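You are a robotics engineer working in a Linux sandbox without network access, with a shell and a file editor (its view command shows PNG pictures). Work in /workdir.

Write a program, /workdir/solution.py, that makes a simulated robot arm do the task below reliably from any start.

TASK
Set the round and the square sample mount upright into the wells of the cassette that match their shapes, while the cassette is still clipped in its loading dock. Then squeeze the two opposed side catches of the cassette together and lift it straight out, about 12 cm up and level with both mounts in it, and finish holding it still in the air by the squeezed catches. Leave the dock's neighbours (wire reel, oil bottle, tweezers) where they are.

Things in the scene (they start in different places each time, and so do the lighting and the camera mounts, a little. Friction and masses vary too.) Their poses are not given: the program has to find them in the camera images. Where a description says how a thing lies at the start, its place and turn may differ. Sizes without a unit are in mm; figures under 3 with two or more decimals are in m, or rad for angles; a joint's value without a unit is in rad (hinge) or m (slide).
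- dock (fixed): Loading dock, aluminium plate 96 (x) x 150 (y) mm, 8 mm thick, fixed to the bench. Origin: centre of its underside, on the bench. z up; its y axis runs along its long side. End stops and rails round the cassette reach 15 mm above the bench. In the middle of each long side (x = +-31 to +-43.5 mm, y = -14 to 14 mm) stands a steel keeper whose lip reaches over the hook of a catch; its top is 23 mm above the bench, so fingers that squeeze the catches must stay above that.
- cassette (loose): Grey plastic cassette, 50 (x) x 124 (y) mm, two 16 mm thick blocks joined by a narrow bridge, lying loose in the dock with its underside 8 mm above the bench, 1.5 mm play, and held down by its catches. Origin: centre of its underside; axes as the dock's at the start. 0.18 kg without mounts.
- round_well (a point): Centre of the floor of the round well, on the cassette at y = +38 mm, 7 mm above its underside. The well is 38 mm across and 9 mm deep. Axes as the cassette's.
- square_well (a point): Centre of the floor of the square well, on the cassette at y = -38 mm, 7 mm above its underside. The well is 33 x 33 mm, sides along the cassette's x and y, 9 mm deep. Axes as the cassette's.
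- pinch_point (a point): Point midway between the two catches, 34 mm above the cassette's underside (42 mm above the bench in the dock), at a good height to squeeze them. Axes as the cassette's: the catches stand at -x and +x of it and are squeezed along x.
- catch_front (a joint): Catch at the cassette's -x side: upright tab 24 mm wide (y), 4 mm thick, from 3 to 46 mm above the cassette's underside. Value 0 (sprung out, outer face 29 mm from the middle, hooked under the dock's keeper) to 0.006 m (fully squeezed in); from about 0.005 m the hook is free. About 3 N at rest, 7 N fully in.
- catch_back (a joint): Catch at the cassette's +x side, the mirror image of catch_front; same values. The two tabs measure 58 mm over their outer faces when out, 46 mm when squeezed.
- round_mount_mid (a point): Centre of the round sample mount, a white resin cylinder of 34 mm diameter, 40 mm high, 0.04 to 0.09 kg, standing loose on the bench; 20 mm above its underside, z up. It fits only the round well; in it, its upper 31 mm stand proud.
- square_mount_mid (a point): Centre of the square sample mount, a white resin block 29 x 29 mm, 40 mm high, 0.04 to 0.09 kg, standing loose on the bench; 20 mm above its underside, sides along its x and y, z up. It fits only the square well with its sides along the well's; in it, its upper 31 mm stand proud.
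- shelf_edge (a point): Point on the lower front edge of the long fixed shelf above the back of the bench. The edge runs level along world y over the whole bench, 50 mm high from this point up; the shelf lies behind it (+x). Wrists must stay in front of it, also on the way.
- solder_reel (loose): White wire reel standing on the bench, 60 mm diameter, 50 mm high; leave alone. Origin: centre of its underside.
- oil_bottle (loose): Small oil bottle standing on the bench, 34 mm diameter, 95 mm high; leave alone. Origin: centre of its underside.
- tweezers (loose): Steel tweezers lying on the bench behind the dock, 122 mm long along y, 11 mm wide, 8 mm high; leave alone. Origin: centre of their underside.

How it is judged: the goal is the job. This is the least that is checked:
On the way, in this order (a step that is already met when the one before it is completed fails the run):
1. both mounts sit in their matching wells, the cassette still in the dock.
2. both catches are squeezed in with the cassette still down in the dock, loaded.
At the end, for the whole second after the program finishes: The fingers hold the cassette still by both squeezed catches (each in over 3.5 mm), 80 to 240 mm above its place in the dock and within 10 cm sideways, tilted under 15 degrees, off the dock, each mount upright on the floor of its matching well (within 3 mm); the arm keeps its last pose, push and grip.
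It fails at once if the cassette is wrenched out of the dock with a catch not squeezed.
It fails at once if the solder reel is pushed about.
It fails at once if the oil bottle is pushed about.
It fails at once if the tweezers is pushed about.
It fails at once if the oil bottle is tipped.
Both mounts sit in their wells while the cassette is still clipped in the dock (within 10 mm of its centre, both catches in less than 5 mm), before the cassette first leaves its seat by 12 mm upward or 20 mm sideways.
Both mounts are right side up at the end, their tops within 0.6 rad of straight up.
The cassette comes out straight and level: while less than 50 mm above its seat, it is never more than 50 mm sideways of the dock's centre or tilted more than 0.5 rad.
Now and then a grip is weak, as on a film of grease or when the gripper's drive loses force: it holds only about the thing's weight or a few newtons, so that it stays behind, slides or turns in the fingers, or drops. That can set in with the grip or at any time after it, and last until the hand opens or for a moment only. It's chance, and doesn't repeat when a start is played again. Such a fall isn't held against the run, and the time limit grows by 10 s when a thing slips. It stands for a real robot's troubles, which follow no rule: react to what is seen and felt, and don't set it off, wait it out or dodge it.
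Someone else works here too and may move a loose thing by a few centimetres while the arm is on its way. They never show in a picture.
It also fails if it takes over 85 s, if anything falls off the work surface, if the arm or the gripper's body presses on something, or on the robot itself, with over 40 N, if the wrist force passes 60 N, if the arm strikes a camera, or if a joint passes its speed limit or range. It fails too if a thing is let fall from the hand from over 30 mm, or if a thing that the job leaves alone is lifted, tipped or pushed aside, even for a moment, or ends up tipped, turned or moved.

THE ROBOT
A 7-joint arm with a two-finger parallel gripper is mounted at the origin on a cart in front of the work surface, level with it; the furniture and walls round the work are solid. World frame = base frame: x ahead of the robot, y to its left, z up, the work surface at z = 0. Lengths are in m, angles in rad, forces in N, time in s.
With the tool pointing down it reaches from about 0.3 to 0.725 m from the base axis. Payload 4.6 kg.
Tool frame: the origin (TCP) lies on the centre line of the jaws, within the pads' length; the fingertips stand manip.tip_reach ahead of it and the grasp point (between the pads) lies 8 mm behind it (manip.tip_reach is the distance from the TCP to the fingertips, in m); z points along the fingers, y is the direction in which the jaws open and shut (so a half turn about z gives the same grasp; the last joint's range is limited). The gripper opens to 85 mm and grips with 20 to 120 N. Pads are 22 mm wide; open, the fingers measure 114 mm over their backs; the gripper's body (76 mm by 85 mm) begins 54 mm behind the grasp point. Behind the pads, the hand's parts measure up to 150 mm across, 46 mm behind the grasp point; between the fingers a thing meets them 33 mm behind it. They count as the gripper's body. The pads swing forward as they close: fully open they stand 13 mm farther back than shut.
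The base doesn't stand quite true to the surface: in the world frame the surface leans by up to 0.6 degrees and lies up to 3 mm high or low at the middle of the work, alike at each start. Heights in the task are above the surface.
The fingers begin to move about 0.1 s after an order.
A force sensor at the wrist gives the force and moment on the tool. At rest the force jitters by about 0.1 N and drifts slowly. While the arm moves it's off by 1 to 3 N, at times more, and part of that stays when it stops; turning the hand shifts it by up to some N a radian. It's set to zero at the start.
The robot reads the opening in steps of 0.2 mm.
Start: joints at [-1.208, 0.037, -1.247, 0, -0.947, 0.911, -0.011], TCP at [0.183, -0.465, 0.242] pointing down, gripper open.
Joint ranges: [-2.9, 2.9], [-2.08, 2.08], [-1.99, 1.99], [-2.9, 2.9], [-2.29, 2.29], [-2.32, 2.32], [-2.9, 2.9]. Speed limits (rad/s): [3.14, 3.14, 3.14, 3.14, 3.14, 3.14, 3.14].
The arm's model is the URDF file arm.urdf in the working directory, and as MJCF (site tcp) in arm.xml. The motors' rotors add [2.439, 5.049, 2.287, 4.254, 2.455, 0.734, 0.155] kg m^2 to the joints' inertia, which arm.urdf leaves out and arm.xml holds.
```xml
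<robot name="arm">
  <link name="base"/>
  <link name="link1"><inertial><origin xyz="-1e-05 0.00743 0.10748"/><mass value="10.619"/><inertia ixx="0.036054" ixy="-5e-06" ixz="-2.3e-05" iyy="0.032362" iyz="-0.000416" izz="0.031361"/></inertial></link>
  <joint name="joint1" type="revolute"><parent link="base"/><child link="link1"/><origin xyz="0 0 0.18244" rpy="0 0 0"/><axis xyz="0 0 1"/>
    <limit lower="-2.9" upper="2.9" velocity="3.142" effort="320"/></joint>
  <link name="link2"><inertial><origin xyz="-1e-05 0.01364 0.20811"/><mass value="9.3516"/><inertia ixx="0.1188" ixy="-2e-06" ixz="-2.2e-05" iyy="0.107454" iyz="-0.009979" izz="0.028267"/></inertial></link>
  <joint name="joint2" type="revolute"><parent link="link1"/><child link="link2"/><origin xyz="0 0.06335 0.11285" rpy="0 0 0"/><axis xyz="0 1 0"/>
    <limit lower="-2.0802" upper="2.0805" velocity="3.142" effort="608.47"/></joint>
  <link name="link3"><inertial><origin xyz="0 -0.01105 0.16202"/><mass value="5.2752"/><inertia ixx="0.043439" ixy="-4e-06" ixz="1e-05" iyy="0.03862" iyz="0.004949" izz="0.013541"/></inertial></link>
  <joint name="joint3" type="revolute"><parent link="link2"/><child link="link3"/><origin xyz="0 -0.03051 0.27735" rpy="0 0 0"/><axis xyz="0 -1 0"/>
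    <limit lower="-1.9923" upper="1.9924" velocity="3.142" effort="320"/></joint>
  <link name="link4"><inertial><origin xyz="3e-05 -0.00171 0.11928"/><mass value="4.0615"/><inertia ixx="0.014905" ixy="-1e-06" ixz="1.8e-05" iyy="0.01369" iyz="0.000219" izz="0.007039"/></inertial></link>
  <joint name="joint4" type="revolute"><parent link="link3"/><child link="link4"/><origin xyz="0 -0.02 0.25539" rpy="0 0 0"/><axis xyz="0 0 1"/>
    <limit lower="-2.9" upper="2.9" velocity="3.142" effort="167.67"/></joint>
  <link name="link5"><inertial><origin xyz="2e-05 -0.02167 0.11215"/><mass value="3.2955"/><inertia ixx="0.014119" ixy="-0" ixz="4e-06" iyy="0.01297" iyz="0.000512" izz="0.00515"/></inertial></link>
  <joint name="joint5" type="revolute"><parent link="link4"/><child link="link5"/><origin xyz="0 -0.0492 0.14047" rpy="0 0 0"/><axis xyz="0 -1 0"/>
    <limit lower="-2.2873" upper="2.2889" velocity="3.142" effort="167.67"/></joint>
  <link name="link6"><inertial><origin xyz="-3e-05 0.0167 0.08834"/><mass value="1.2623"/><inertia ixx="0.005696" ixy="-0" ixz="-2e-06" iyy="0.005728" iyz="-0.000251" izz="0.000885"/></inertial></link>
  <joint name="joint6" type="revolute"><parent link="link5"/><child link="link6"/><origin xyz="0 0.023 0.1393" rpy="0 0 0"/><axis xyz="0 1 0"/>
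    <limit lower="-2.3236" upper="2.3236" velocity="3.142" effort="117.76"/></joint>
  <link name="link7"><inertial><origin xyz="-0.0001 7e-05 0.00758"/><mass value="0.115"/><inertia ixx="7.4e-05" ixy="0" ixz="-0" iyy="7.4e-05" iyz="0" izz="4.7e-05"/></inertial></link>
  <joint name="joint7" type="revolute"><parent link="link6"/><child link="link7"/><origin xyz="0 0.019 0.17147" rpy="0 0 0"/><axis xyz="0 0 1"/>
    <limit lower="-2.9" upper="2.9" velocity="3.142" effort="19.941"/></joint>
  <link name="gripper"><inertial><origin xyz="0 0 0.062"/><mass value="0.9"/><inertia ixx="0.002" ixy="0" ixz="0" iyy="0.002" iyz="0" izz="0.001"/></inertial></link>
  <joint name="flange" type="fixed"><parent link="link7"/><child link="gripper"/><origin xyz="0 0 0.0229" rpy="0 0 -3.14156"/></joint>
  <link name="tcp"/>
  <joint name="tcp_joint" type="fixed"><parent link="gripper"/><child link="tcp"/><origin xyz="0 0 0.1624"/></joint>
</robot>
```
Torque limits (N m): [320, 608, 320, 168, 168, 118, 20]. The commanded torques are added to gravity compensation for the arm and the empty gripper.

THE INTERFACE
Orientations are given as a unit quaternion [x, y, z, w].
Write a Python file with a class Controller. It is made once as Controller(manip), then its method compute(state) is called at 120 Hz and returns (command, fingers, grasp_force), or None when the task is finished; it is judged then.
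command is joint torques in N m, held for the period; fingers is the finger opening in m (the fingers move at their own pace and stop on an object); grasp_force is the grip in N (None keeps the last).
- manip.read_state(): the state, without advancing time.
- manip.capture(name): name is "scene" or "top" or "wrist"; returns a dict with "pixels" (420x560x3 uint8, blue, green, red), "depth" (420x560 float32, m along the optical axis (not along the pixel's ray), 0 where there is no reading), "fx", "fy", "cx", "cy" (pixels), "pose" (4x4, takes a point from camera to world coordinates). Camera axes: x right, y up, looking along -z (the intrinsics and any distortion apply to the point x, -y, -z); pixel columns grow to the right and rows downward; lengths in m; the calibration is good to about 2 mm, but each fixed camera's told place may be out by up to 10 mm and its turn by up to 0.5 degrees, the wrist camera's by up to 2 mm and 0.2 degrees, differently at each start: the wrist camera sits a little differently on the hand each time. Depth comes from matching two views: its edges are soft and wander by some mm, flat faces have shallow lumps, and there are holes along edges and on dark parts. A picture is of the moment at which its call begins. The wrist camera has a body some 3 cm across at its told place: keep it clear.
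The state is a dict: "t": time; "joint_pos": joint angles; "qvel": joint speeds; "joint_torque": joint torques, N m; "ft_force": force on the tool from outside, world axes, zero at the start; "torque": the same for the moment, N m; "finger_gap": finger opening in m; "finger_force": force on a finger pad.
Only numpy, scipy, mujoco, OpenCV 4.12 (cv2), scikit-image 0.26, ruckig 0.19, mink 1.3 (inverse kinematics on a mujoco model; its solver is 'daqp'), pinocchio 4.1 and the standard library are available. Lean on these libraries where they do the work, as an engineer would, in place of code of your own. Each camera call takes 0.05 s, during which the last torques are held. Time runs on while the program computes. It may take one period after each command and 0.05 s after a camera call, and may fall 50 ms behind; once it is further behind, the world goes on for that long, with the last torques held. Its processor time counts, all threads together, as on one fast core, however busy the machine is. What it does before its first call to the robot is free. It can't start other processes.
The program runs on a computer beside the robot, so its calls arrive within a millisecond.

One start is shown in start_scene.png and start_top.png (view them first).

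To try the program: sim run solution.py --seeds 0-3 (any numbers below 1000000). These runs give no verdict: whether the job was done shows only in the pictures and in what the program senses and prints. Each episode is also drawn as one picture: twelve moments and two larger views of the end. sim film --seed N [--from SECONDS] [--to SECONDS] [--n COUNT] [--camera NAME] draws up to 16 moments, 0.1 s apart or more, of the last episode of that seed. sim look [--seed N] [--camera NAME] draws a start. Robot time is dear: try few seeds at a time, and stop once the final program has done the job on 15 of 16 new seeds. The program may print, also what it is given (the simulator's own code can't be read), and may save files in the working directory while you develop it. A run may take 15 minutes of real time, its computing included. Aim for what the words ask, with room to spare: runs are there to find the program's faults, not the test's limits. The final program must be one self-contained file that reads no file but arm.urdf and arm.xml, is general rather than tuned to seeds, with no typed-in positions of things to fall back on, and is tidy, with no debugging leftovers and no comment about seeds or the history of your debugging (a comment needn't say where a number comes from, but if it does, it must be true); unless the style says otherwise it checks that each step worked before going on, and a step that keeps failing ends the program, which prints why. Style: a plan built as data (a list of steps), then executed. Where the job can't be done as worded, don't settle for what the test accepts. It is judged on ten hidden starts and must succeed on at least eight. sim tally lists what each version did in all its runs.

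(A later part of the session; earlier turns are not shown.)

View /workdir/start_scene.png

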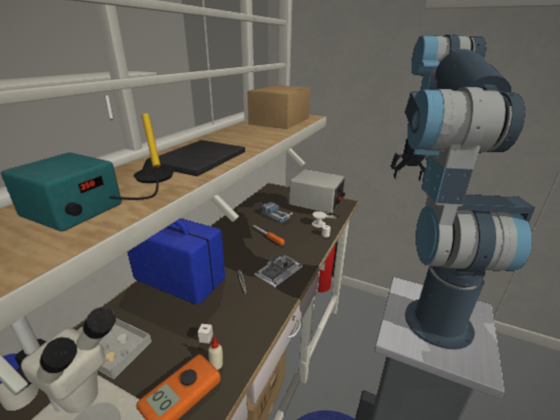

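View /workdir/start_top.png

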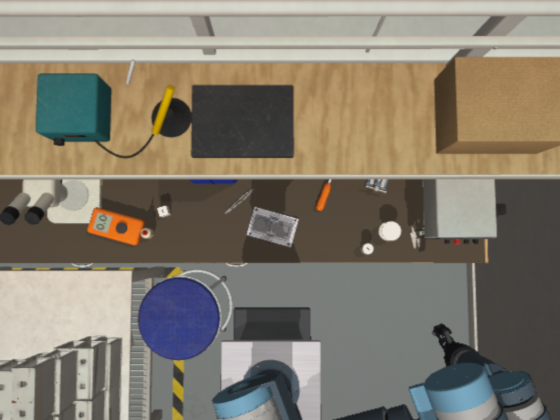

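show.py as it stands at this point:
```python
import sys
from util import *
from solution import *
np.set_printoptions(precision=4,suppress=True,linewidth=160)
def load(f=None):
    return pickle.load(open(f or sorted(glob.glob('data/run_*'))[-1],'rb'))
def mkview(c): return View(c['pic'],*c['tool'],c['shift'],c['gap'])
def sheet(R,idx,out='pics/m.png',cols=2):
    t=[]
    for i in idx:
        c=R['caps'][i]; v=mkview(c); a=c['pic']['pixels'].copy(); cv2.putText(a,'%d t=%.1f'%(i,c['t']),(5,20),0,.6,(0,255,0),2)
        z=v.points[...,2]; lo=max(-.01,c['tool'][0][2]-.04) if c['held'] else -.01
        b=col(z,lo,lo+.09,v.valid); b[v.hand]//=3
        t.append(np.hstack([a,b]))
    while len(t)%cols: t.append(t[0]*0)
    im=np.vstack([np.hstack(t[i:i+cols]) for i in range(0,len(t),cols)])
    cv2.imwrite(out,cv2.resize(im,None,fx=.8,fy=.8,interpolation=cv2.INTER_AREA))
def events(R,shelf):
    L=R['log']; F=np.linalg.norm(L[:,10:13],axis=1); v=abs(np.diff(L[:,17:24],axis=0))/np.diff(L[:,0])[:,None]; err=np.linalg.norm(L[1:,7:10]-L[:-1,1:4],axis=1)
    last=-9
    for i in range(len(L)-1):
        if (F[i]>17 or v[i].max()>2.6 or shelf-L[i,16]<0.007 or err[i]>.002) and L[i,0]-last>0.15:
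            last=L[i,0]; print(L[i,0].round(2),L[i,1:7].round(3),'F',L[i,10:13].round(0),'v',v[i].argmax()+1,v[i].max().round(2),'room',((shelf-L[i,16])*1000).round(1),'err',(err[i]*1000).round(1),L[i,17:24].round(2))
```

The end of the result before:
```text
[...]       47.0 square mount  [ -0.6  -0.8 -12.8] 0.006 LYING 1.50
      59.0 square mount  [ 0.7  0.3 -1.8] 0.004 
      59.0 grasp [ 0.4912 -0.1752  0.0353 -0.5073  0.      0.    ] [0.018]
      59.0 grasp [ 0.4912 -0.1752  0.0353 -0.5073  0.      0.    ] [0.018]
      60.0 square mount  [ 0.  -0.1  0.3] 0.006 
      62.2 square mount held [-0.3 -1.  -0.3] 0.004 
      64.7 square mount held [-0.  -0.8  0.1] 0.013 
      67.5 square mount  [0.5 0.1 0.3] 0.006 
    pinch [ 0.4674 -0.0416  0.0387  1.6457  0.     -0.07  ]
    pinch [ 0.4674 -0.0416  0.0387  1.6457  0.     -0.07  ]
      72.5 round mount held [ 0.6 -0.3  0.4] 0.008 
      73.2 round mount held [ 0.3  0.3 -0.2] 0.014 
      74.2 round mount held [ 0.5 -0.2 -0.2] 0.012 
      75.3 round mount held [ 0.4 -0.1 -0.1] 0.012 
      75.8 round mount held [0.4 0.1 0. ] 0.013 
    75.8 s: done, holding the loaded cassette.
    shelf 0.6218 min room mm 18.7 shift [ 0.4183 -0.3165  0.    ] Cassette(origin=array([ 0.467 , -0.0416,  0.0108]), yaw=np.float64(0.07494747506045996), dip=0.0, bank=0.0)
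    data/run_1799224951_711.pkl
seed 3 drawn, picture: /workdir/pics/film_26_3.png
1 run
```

```bash
cd /workdir; python - <<'E'
import ast,re
s=open('solution.py').read(); t=ast.parse(s)
names={n.name for n in ast.walk(t) if isinstance(n,(ast.FunctionDef,ast.ClassDef))}|{x.id for n in t.body if isinstance(n,ast.Assign) for x in ast.walk(n.targets[0]) if isinstance(x,ast.Name)}|{a.name for n in t.body if isinstance(n,(ast.Import,ast.ImportFrom)) for a in n.names}
print([n for n in names if len(re.findall(r'\b'+n+r'\b',s))<2])
E
awk 'length>120' solution.py; grep -n "#" solution.py | grep -v -- "-----"; sim run solution.py --seeds 1000-1003
```

```text
['numpy', 'compute']
30:# Arm and hand.
34:WRIST_BEND = 0.95               # of joint 5, unless the elbow's range demands more
35:WRIST_SETBACK = 0.357           # from the TCP back to the axis of joint 6
36:WRIST_RADIUS = 0.047            # housing of joint 6
37:WRIST_ENDS = (-0.146, 0.018)    # its ends along that axis, from the tool's centre line
38:WRIST_REACH = (0.33, 0.73)      # from the base axis
46:YAW_RANGE = 2.45                # either side of the direction from the base to the hand
48:FINGER_ROOM = 0.014             # opening beyond a mount's width when coming and going
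50:# Mounts and cassette; heights are above the cassette's underside.
52:SAMPLE_CONTRAST = 0.8           # an end with a spot darker than this holds the sample: it is the top
55:PINCH_TIP_HEIGHT = 0.022        # 7 mm above the keepers
394:    marked: bool = False        # shows the sample, so it is the mount's top
469:    dip: float = 0.0            # about its own x axis; zero in the dock
470:    bank: float = 0.0           # about its own y axis; zero in the dock
566:        self.model.joint("joint5").range = (-1.6, -0.3)     # keeps the spare joint on one branch
639:    top: np.ndarray             # centre of its top, in the tool frame
640:    pitch: float                # the hand's pitch at which it is upright
641:    gaps: tuple                 # range of the finger gap while the grip is sound
642:    home: np.ndarray            # the pose at which it was gripped
657:    resume_at: str = ""         # where to go on after a failure; by default the step is repeated
999:        if pitch == grasp[4]:       # a slanted grasp has no good view of the mount
seed 1000: ran (56.23 s, 0.13 s of it while the program computed)
  peaks (forces smoothed over 0.04 s; joint_speed as a share of its limit): {'wrist_N': 14.54, 'joint_speed': 0.6}; upsets: ['round_mount was moved 30 mm at 4.9 s']
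  printed:
    17.2 s: 'pick round mount' failed: the round mount did not come up firmly
    35.3 s: 'pick square mount' failed: the square mount did not come up firmly
    54.9 s: done, holding the loaded cassette.
seed 1001: ran (42.38 s, 0.07 s of it while the program computed)
  peaks (forces smoothed over 0.04 s; joint_speed as a share of its limit): {'wrist_N': 14.31, 'joint_speed': 0.6}; upsets: ['round_mount was moved 31 mm at 6.5 s']
  printed:
    41.1 s: done, holding the loaded cassette.
seed 1002: ran (42.0 s, 0.12 s of it while the program computed)
  peaks (forces smoothed over 0.04 s; joint_speed as a share of its limit): {'wrist_N': 14.28, 'joint_speed': 0.61}
  printed:
    40.7 s: done, holding the loaded cassette.
seed 1003: ran (43.72 s, 0.06 s of it while the program computed)
  peaks (forces smoothed over 0.04 s; joint_speed as a share of its limit): {'wrist_N': 16.28, 'joint_speed': 0.59}; upsets: ['round_mount was moved 34 mm at 4.7 s']
  printed:
    42.4 s: done, holding the loaded cassette.
seed 1000 drawn, picture: /workdir/pics/film_30_1000.png
seed 1001 drawn, picture: /workdir/pics/film_30_1001.png
seed 1002 drawn, picture: /workdir/pics/film_30_1002.png
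seed 1003 drawn, picture: /workdir/pics/film_30_1003.png
4 run
```

```bash
cd /workdir; sim run solution.py --seeds 1004-1007; sim run solution.py --seeds 1008-1011
```

```text
seed 1004: ran (41.6 s, 0.13 s of it while the program computed)
  peaks (forces smoothed over 0.04 s; joint_speed as a share of its limit): {'wrist_N': 14.83, 'joint_speed': 0.6}; upsets: ['round_mount was moved 32 mm at 3.4 s']
  printed:
    40.3 s: done, holding the loaded cassette.
seed 1005: ran (41.74 s, 0.06 s of it while the program computed)
  peaks (forces smoothed over 0.04 s; joint_speed as a share of its limit): {'wrist_N': 15.28, 'joint_speed': 0.6}
  printed:
    40.4 s: done, holding the loaded cassette.
seed 1006: ran (41.55 s, 0.07 s of it while the program computed)
  peaks (forces smoothed over 0.04 s; joint_speed as a share of its limit): {'wrist_N': 14.28, 'joint_speed': 0.6}; upsets: ['round_mount was moved 27 mm at 4.8 s']
  printed:
    40.2 s: done, holding the loaded cassette.
seed 1007: ran (40.78 s, 0.07 s of it while the program computed)
  peaks (forces smoothed over 0.04 s; joint_speed as a share of its limit): {'wrist_N': 14.35, 'joint_speed': 0.6}; upsets: ['round_mount was moved 19 mm at 3.2 s']
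  printed:
    39.5 s: done, holding the loaded cassette.
seed 1004 drawn, picture: /workdir/pics/film_34_1004.png
seed 1005 drawn, picture: /workdir/pics/film_34_1005.png
seed 1006 drawn, picture: /workdir/pics/film_34_1006.png
seed 1007 drawn, picture: /workdir/pics/film_34_1007.png
4 run
seed 1008: ran (47.53 s, 0.12 s of it while the program computed)
  peaks (forces smoothed over 0.04 s; joint_speed as a share of its limit): {'wrist_N': 14.96, 'joint_speed': 0.6}; upsets: ['round_mount was moved 19 mm at 4.7 s']
  printed:
    17.5 s: 'pick round mount' failed: the round mount did not come up firmly
    46.2 s: done, holding the loaded cassette.
seed 1009: ran (41.21 s, 0.06 s of it while the program computed)
  peaks (forces smoothed over 0.04 s; joint_speed as a share of its limit): {'wrist_N': 14.56, 'joint_speed': 0.6}; upsets: ['round_mount was moved 32 mm at 4.8 s']
  printed:
    39.9 s: done, holding the loaded cassette.
seed 1010: ran (41.71 s, 0.12 s of it while the program computed)
  peaks (forces smoothed over 0.04 s; joint_speed as a share of its limit): {'wrist_N': 14.28, 'joint_speed': 0.6}
  printed:
    40.4 s: done, holding the loaded cassette.
seed 1011: ran (42.49 s, 0.07 s of it while the program computed)
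  peaks (forces smoothed over 0.04 s; joint_speed as a share of its limit): {'wrist_N': 14.48, 'joint_speed': 0.6}; upsets: ['round_mount was moved 32 mm at 10.2 s']
  printed:
    41.2 s: done, holding the loaded cassette.
seed 1008 drawn, picture: /workdir/pics/film_38_1008.png
seed 1009 drawn, picture: /workdir/pics/film_38_1009.png
seed 1010 drawn, picture: /workdir/pics/film_38_1010.png
seed 1011 drawn, picture: /workdir/pics/film_38_1011.png
4 run
```

```bash
cd /workdir; sim run solution.py --seeds 1012-1015; python - <<'E'
import cv2,glob,numpy as np
t=[]
for s in range(1000,1016):
    im=cv2.imread(glob.glob(f'pics/film_*_{s}.png')[0]); w=cv2.resize(im[675:,:600],(300,225)); sc=cv2.resize(im[450+60:450+200,900+100:900+210],(177,225))
    x=np.hstack([w,sc]); cv2.putText(x,str(s),(5,40),0,.7,(0,255,0),2); t.append(x)
cv2.imwrite('pics/m.png',np.vstack([np.hstack(t[i:i+4]) for i in range(0,16,4)]))
E
sim tally
```

View /workdir/pics/m.png

```text
seed 1012: ran (43.81 s, 0.07 s of it while the program computed)
  peaks (forces smoothed over 0.04 s; joint_speed as a share of its limit): {'wrist_N': 14.53, 'joint_speed': 0.6}
  printed:
    42.5 s: done, holding the loaded cassette.
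seed 1013: ran (48.79 s, 0.07 s of it while the program computed)
  peaks (forces smoothed over 0.04 s; joint_speed as a share of its limit): {'wrist_N': 14.49, 'joint_speed': 0.59}; upsets: ['round_mount was moved 30 mm at 3.5 s']
  printed:
    27.1 s: 'pick square mount' failed: the square mount did not come up firmly
    47.5 s: done, holding the loaded cassette.
seed 1014: ran (40.86 s, 0.11 s of it while the program computed)
  peaks (forces smoothed over 0.04 s; joint_speed as a share of its limit): {'wrist_N': 14.57, 'joint_speed': 0.6}
  printed:
    39.6 s: done, holding the loaded cassette.
seed 1015: ran (42.09 s, 0.12 s of it while the program computed)
  peaks (forces smoothed over 0.04 s; joint_speed as a share of its limit): {'wrist_N': 14.7, 'joint_speed': 0.6}; upsets: ['round_mount was moved 29 mm at 5.0 s']
  printed:
    40.8 s: done, holding the loaded cassette.
seed 1012 drawn, picture: /workdir/pics/film_42_1012.png
seed 1013 drawn, picture: /workdir/pics/film_42_1013.png
seed 1014 drawn, picture: /workdir/pics/film_42_1014.png
seed 1015 drawn, picture: /workdir/pics/film_42_1015.png
4 run
versions 1-6: 12 runs
version 7, inj1.py: 1 runs, on seeds 7; peak wrist force 42 N, highest fall 1 mm, largest shift of a thing to be left alone 0 mm
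version 8, inj2.py: 1 runs, on seeds 3; peak wrist force 36 N, highest fall 2 mm, largest shift of a thing to be left alone 0 mm
version 9, inj1.py: 1 runs, on seeds 5; peak wrist force 16 N, highest fall 41 mm, largest shift of a thing to be left alone 0 mm
version 10, inj2.py: 1 runs, on seeds 4; peak wrist force 10 N, highest fall 1 mm, largest shift of a thing to be left alone 0 mm
version 11, inj1.py: 1 runs, on seeds 5; peak wrist force 15 N, highest fall 74 mm, largest shift of a thing to be left alone 0 mm
version 12, inj2.py: 1 runs, on seeds 4; peak wrist force 14 N, highest fall 1 mm, largest shift of a thing to be left alone 0 mm
version 13, dev.py: 3 runs, on seeds 9,13,24; peak wrist force 15 N, highest fall 0 mm, largest shift of a thing to be left alone 0 mm
version 14, dev.py: 2 runs, on seeds 13,24; peak wrist force 16 N, highest fall 0 mm, largest shift of a thing to be left alone 0 mm
version 15, inj1.py: 1 runs, on seeds 3; peak wrist force 16 N, highest fall 0 mm, largest shift of a thing to be left alone 0 mm
version 16, inj1.py: 1 runs, on seeds 3; peak wrist force 12 N, highest fall 0 mm, largest shift of a thing to be left alone 0 mm
version 17, inj1.py: 1 runs, on seeds 3; peak wrist force 16 N, highest fall 0 mm, largest shift of a thing to be left alone 0 mm
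version 18, solution.py as it stands: 16 runs, on seeds 1000-1015; peak wrist force 16 N, highest fall 0 mm, largest shift of a thing to be left alone 1 mm
```

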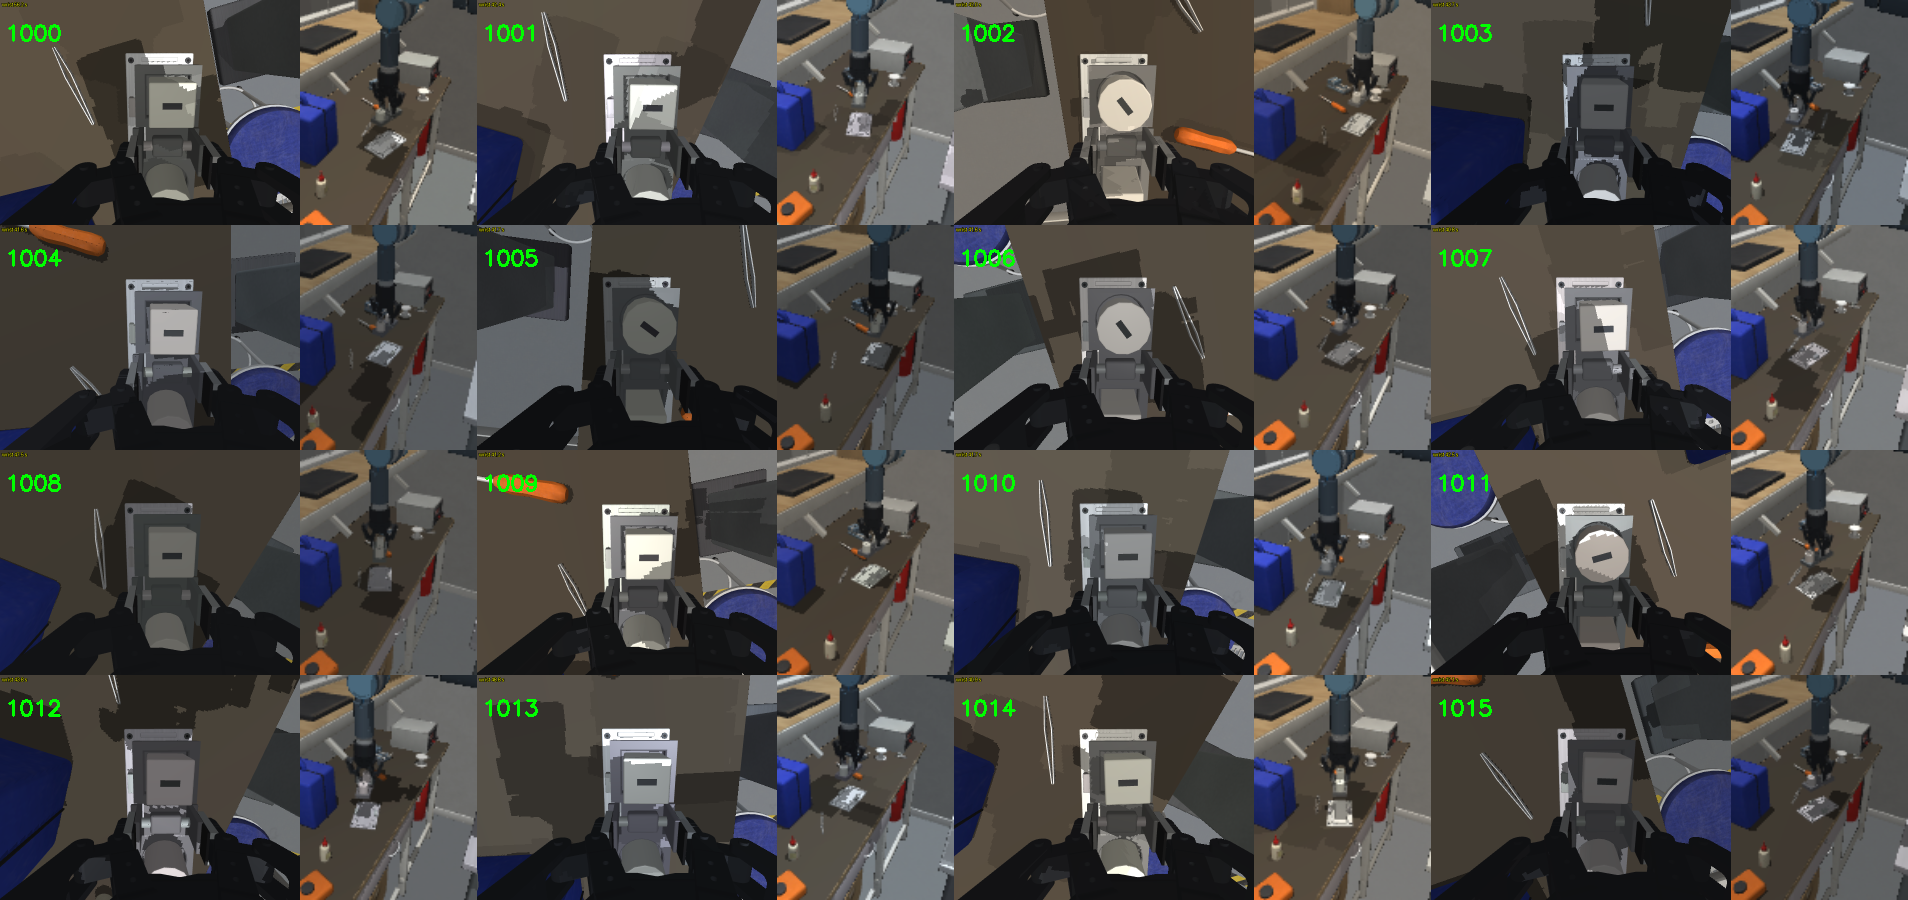

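```bash
cd /workdir; for s in $(seq 1000 1015); do sim film --seed $s --from 0 --to 60 --n 4 --camera top | awk '{print $2}'; done > l.txt; python - <<'E'
import cv2,numpy as np
t=[]
for f in open('l.txt'):
    im=cv2.imread(f.strip()); 
    if not t: print(im.shape)
    H,W=im.shape[:2]; t.append(im)
cv2.imwrite('pics/m.png',t[0])
E
```

View /workdir/pics/m.png

```text
(900, 1200, 3)
```

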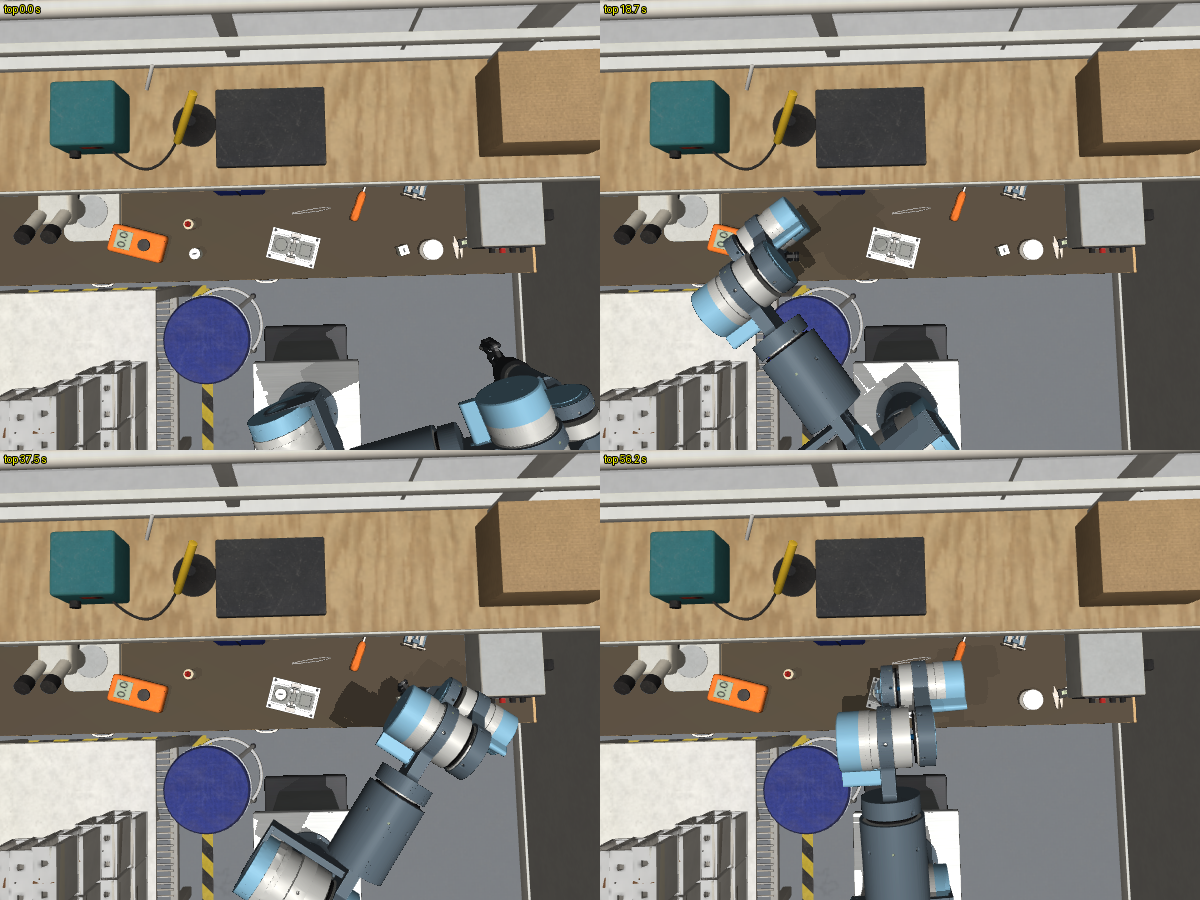

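```bash
cd /workdir; python - <<'E'
import cv2,numpy as np
t=[]
for k,f in enumerate(open('l.txt')):
    im=cv2.imread(f.strip()); a=im[175:285,130:480]; b=im[625:735,730:1080]
    d=np.clip(cv2.absdiff(a,b).astype(int)*5,0,255).astype(np.uint8); x=np.hstack([a,d]).copy(); cv2.putText(x,str(1000+k),(5,105),0,.5,(0,255,0),1); t.append(x)
cv2.imwrite('pics/m.png',cv2.resize(np.vstack([np.hstack(t[i:i+2]) for i in range(0,16,2)]),None,fx=1.4,fy=1.4,interpolation=0))
E
```

View /workdir/pics/m.png

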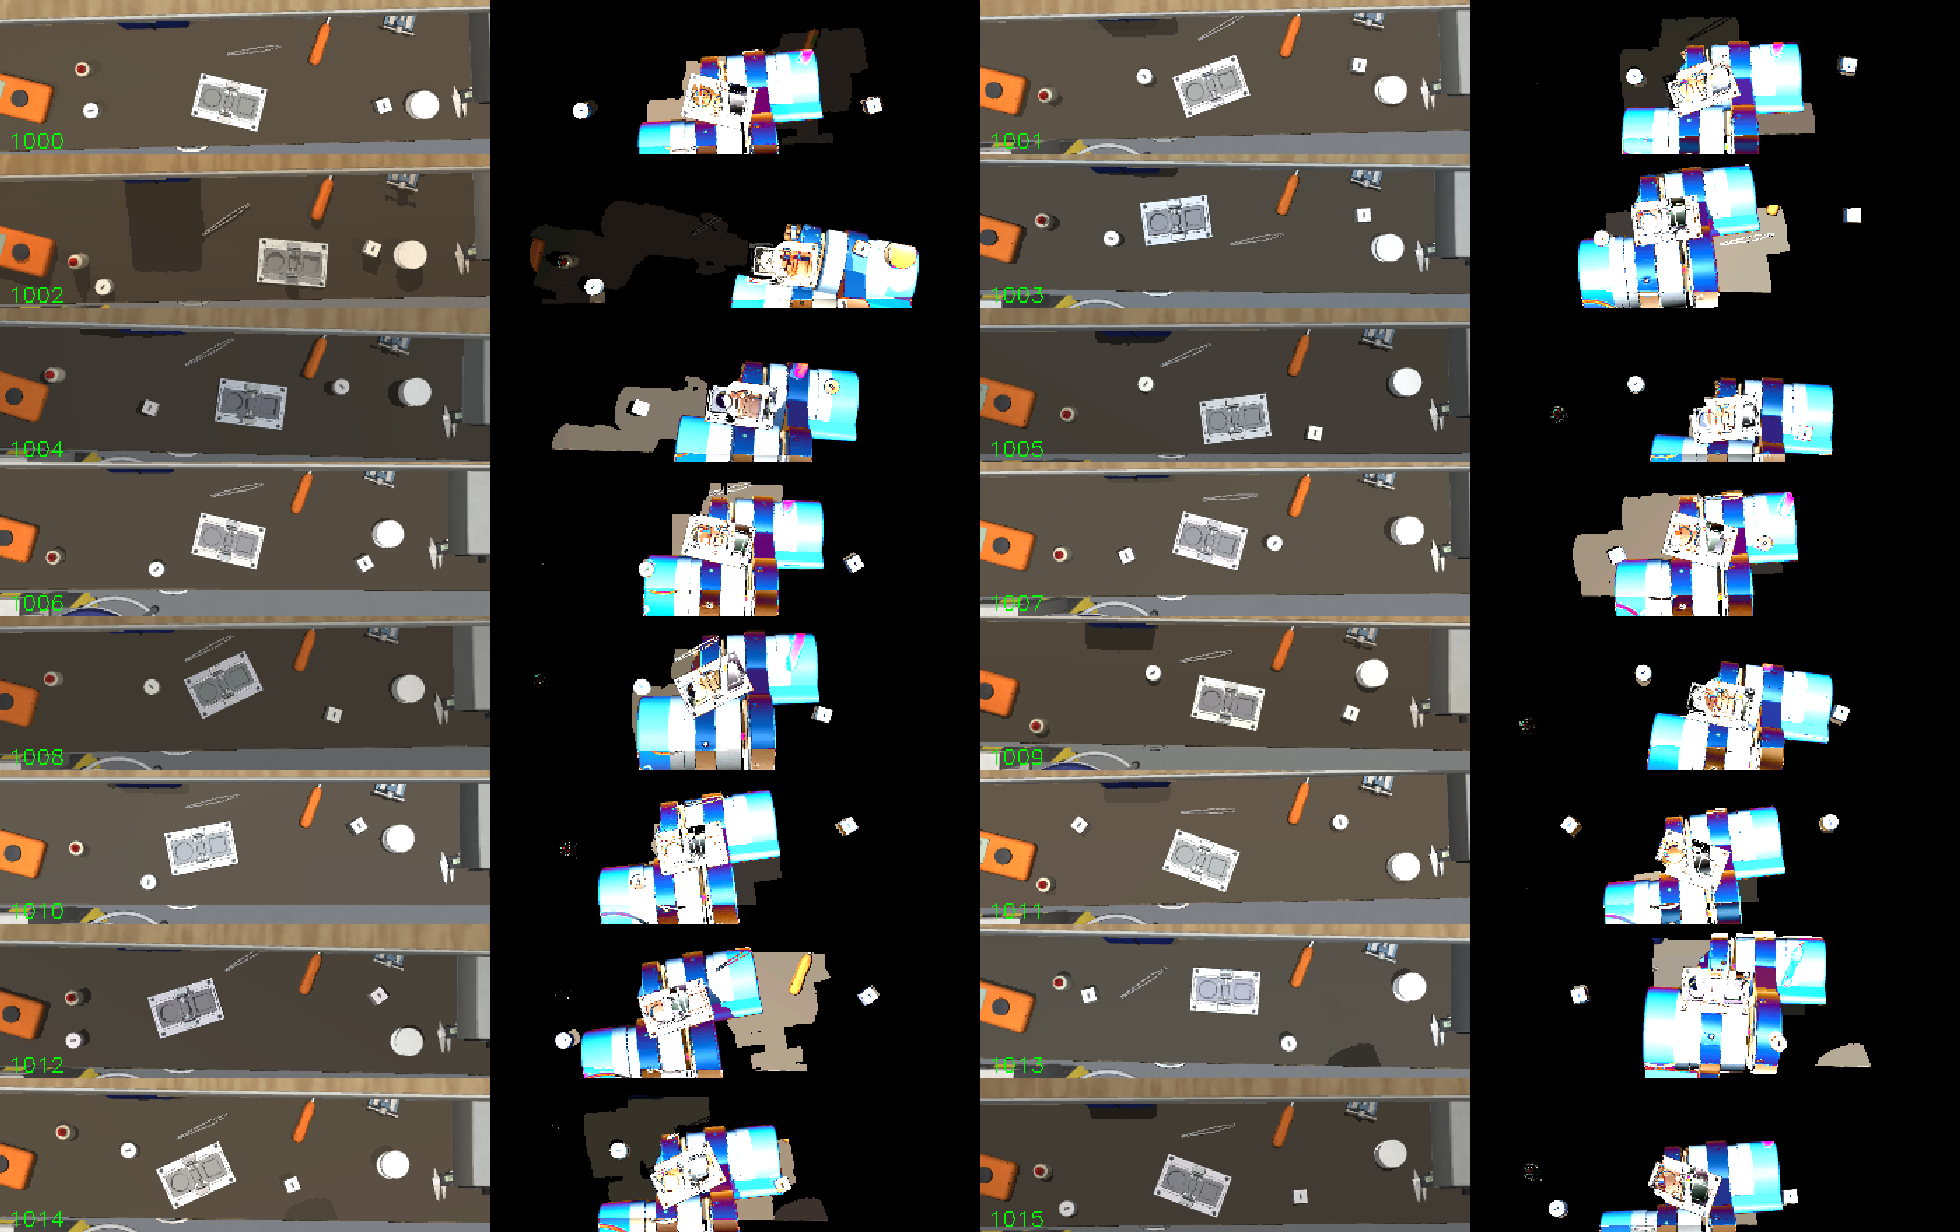

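```bash
cd /workdir; for s in 1002 1005 1009 1010 1015; do f=$(sim film --seed $s --from 0 --to 3 --n 4 --camera top | awk '{print $2}'); python - $f $s <<'E'
import cv2,sys,numpy as np
im=cv2.imread(sys.argv[1]).astype(int); a=im[:450,:600]
red=(a[...,2]>2.2*a[...,1])&(a[...,2]>70)&(abs(a[...,1]-a[...,0])<14); red[:190]=red[280:]=False; red[:,230:]=red[:,:150]=False
v,u=np.median(np.argwhere(red),0).astype(int); w=np.s_[v-8:v+9,u-8:u+9]
print(sys.argv[2],[int((abs(x[w]-a[w]).max(2)>6).sum()) for x in (im[:450,600:],im[450:,:600],im[450:,600:])])
E
done; rm -rf data dev.py inj*.py extra.py hooks.py mk*.sh t[123].py v1.py ed.py exp1.py cap.py show.py util.py l.txt __pycache__; ls; sim tally | tail -1
```

```text
1002 [13, 20, 20]
1005 [43, 41, 42]
1009 [29, 25, 25]
1010 [18, 19, 19]
1015 [33, 36, 41]
arm.urdf
arm.xml
pics
solution.py
start_scene.png
start_top.png
version 18, solution.py as it stands: 16 runs, on seeds 1000-1015; peak wrist force 16 N, highest fall 0 mm, largest shift of a thing to be left alone 1 mm
```

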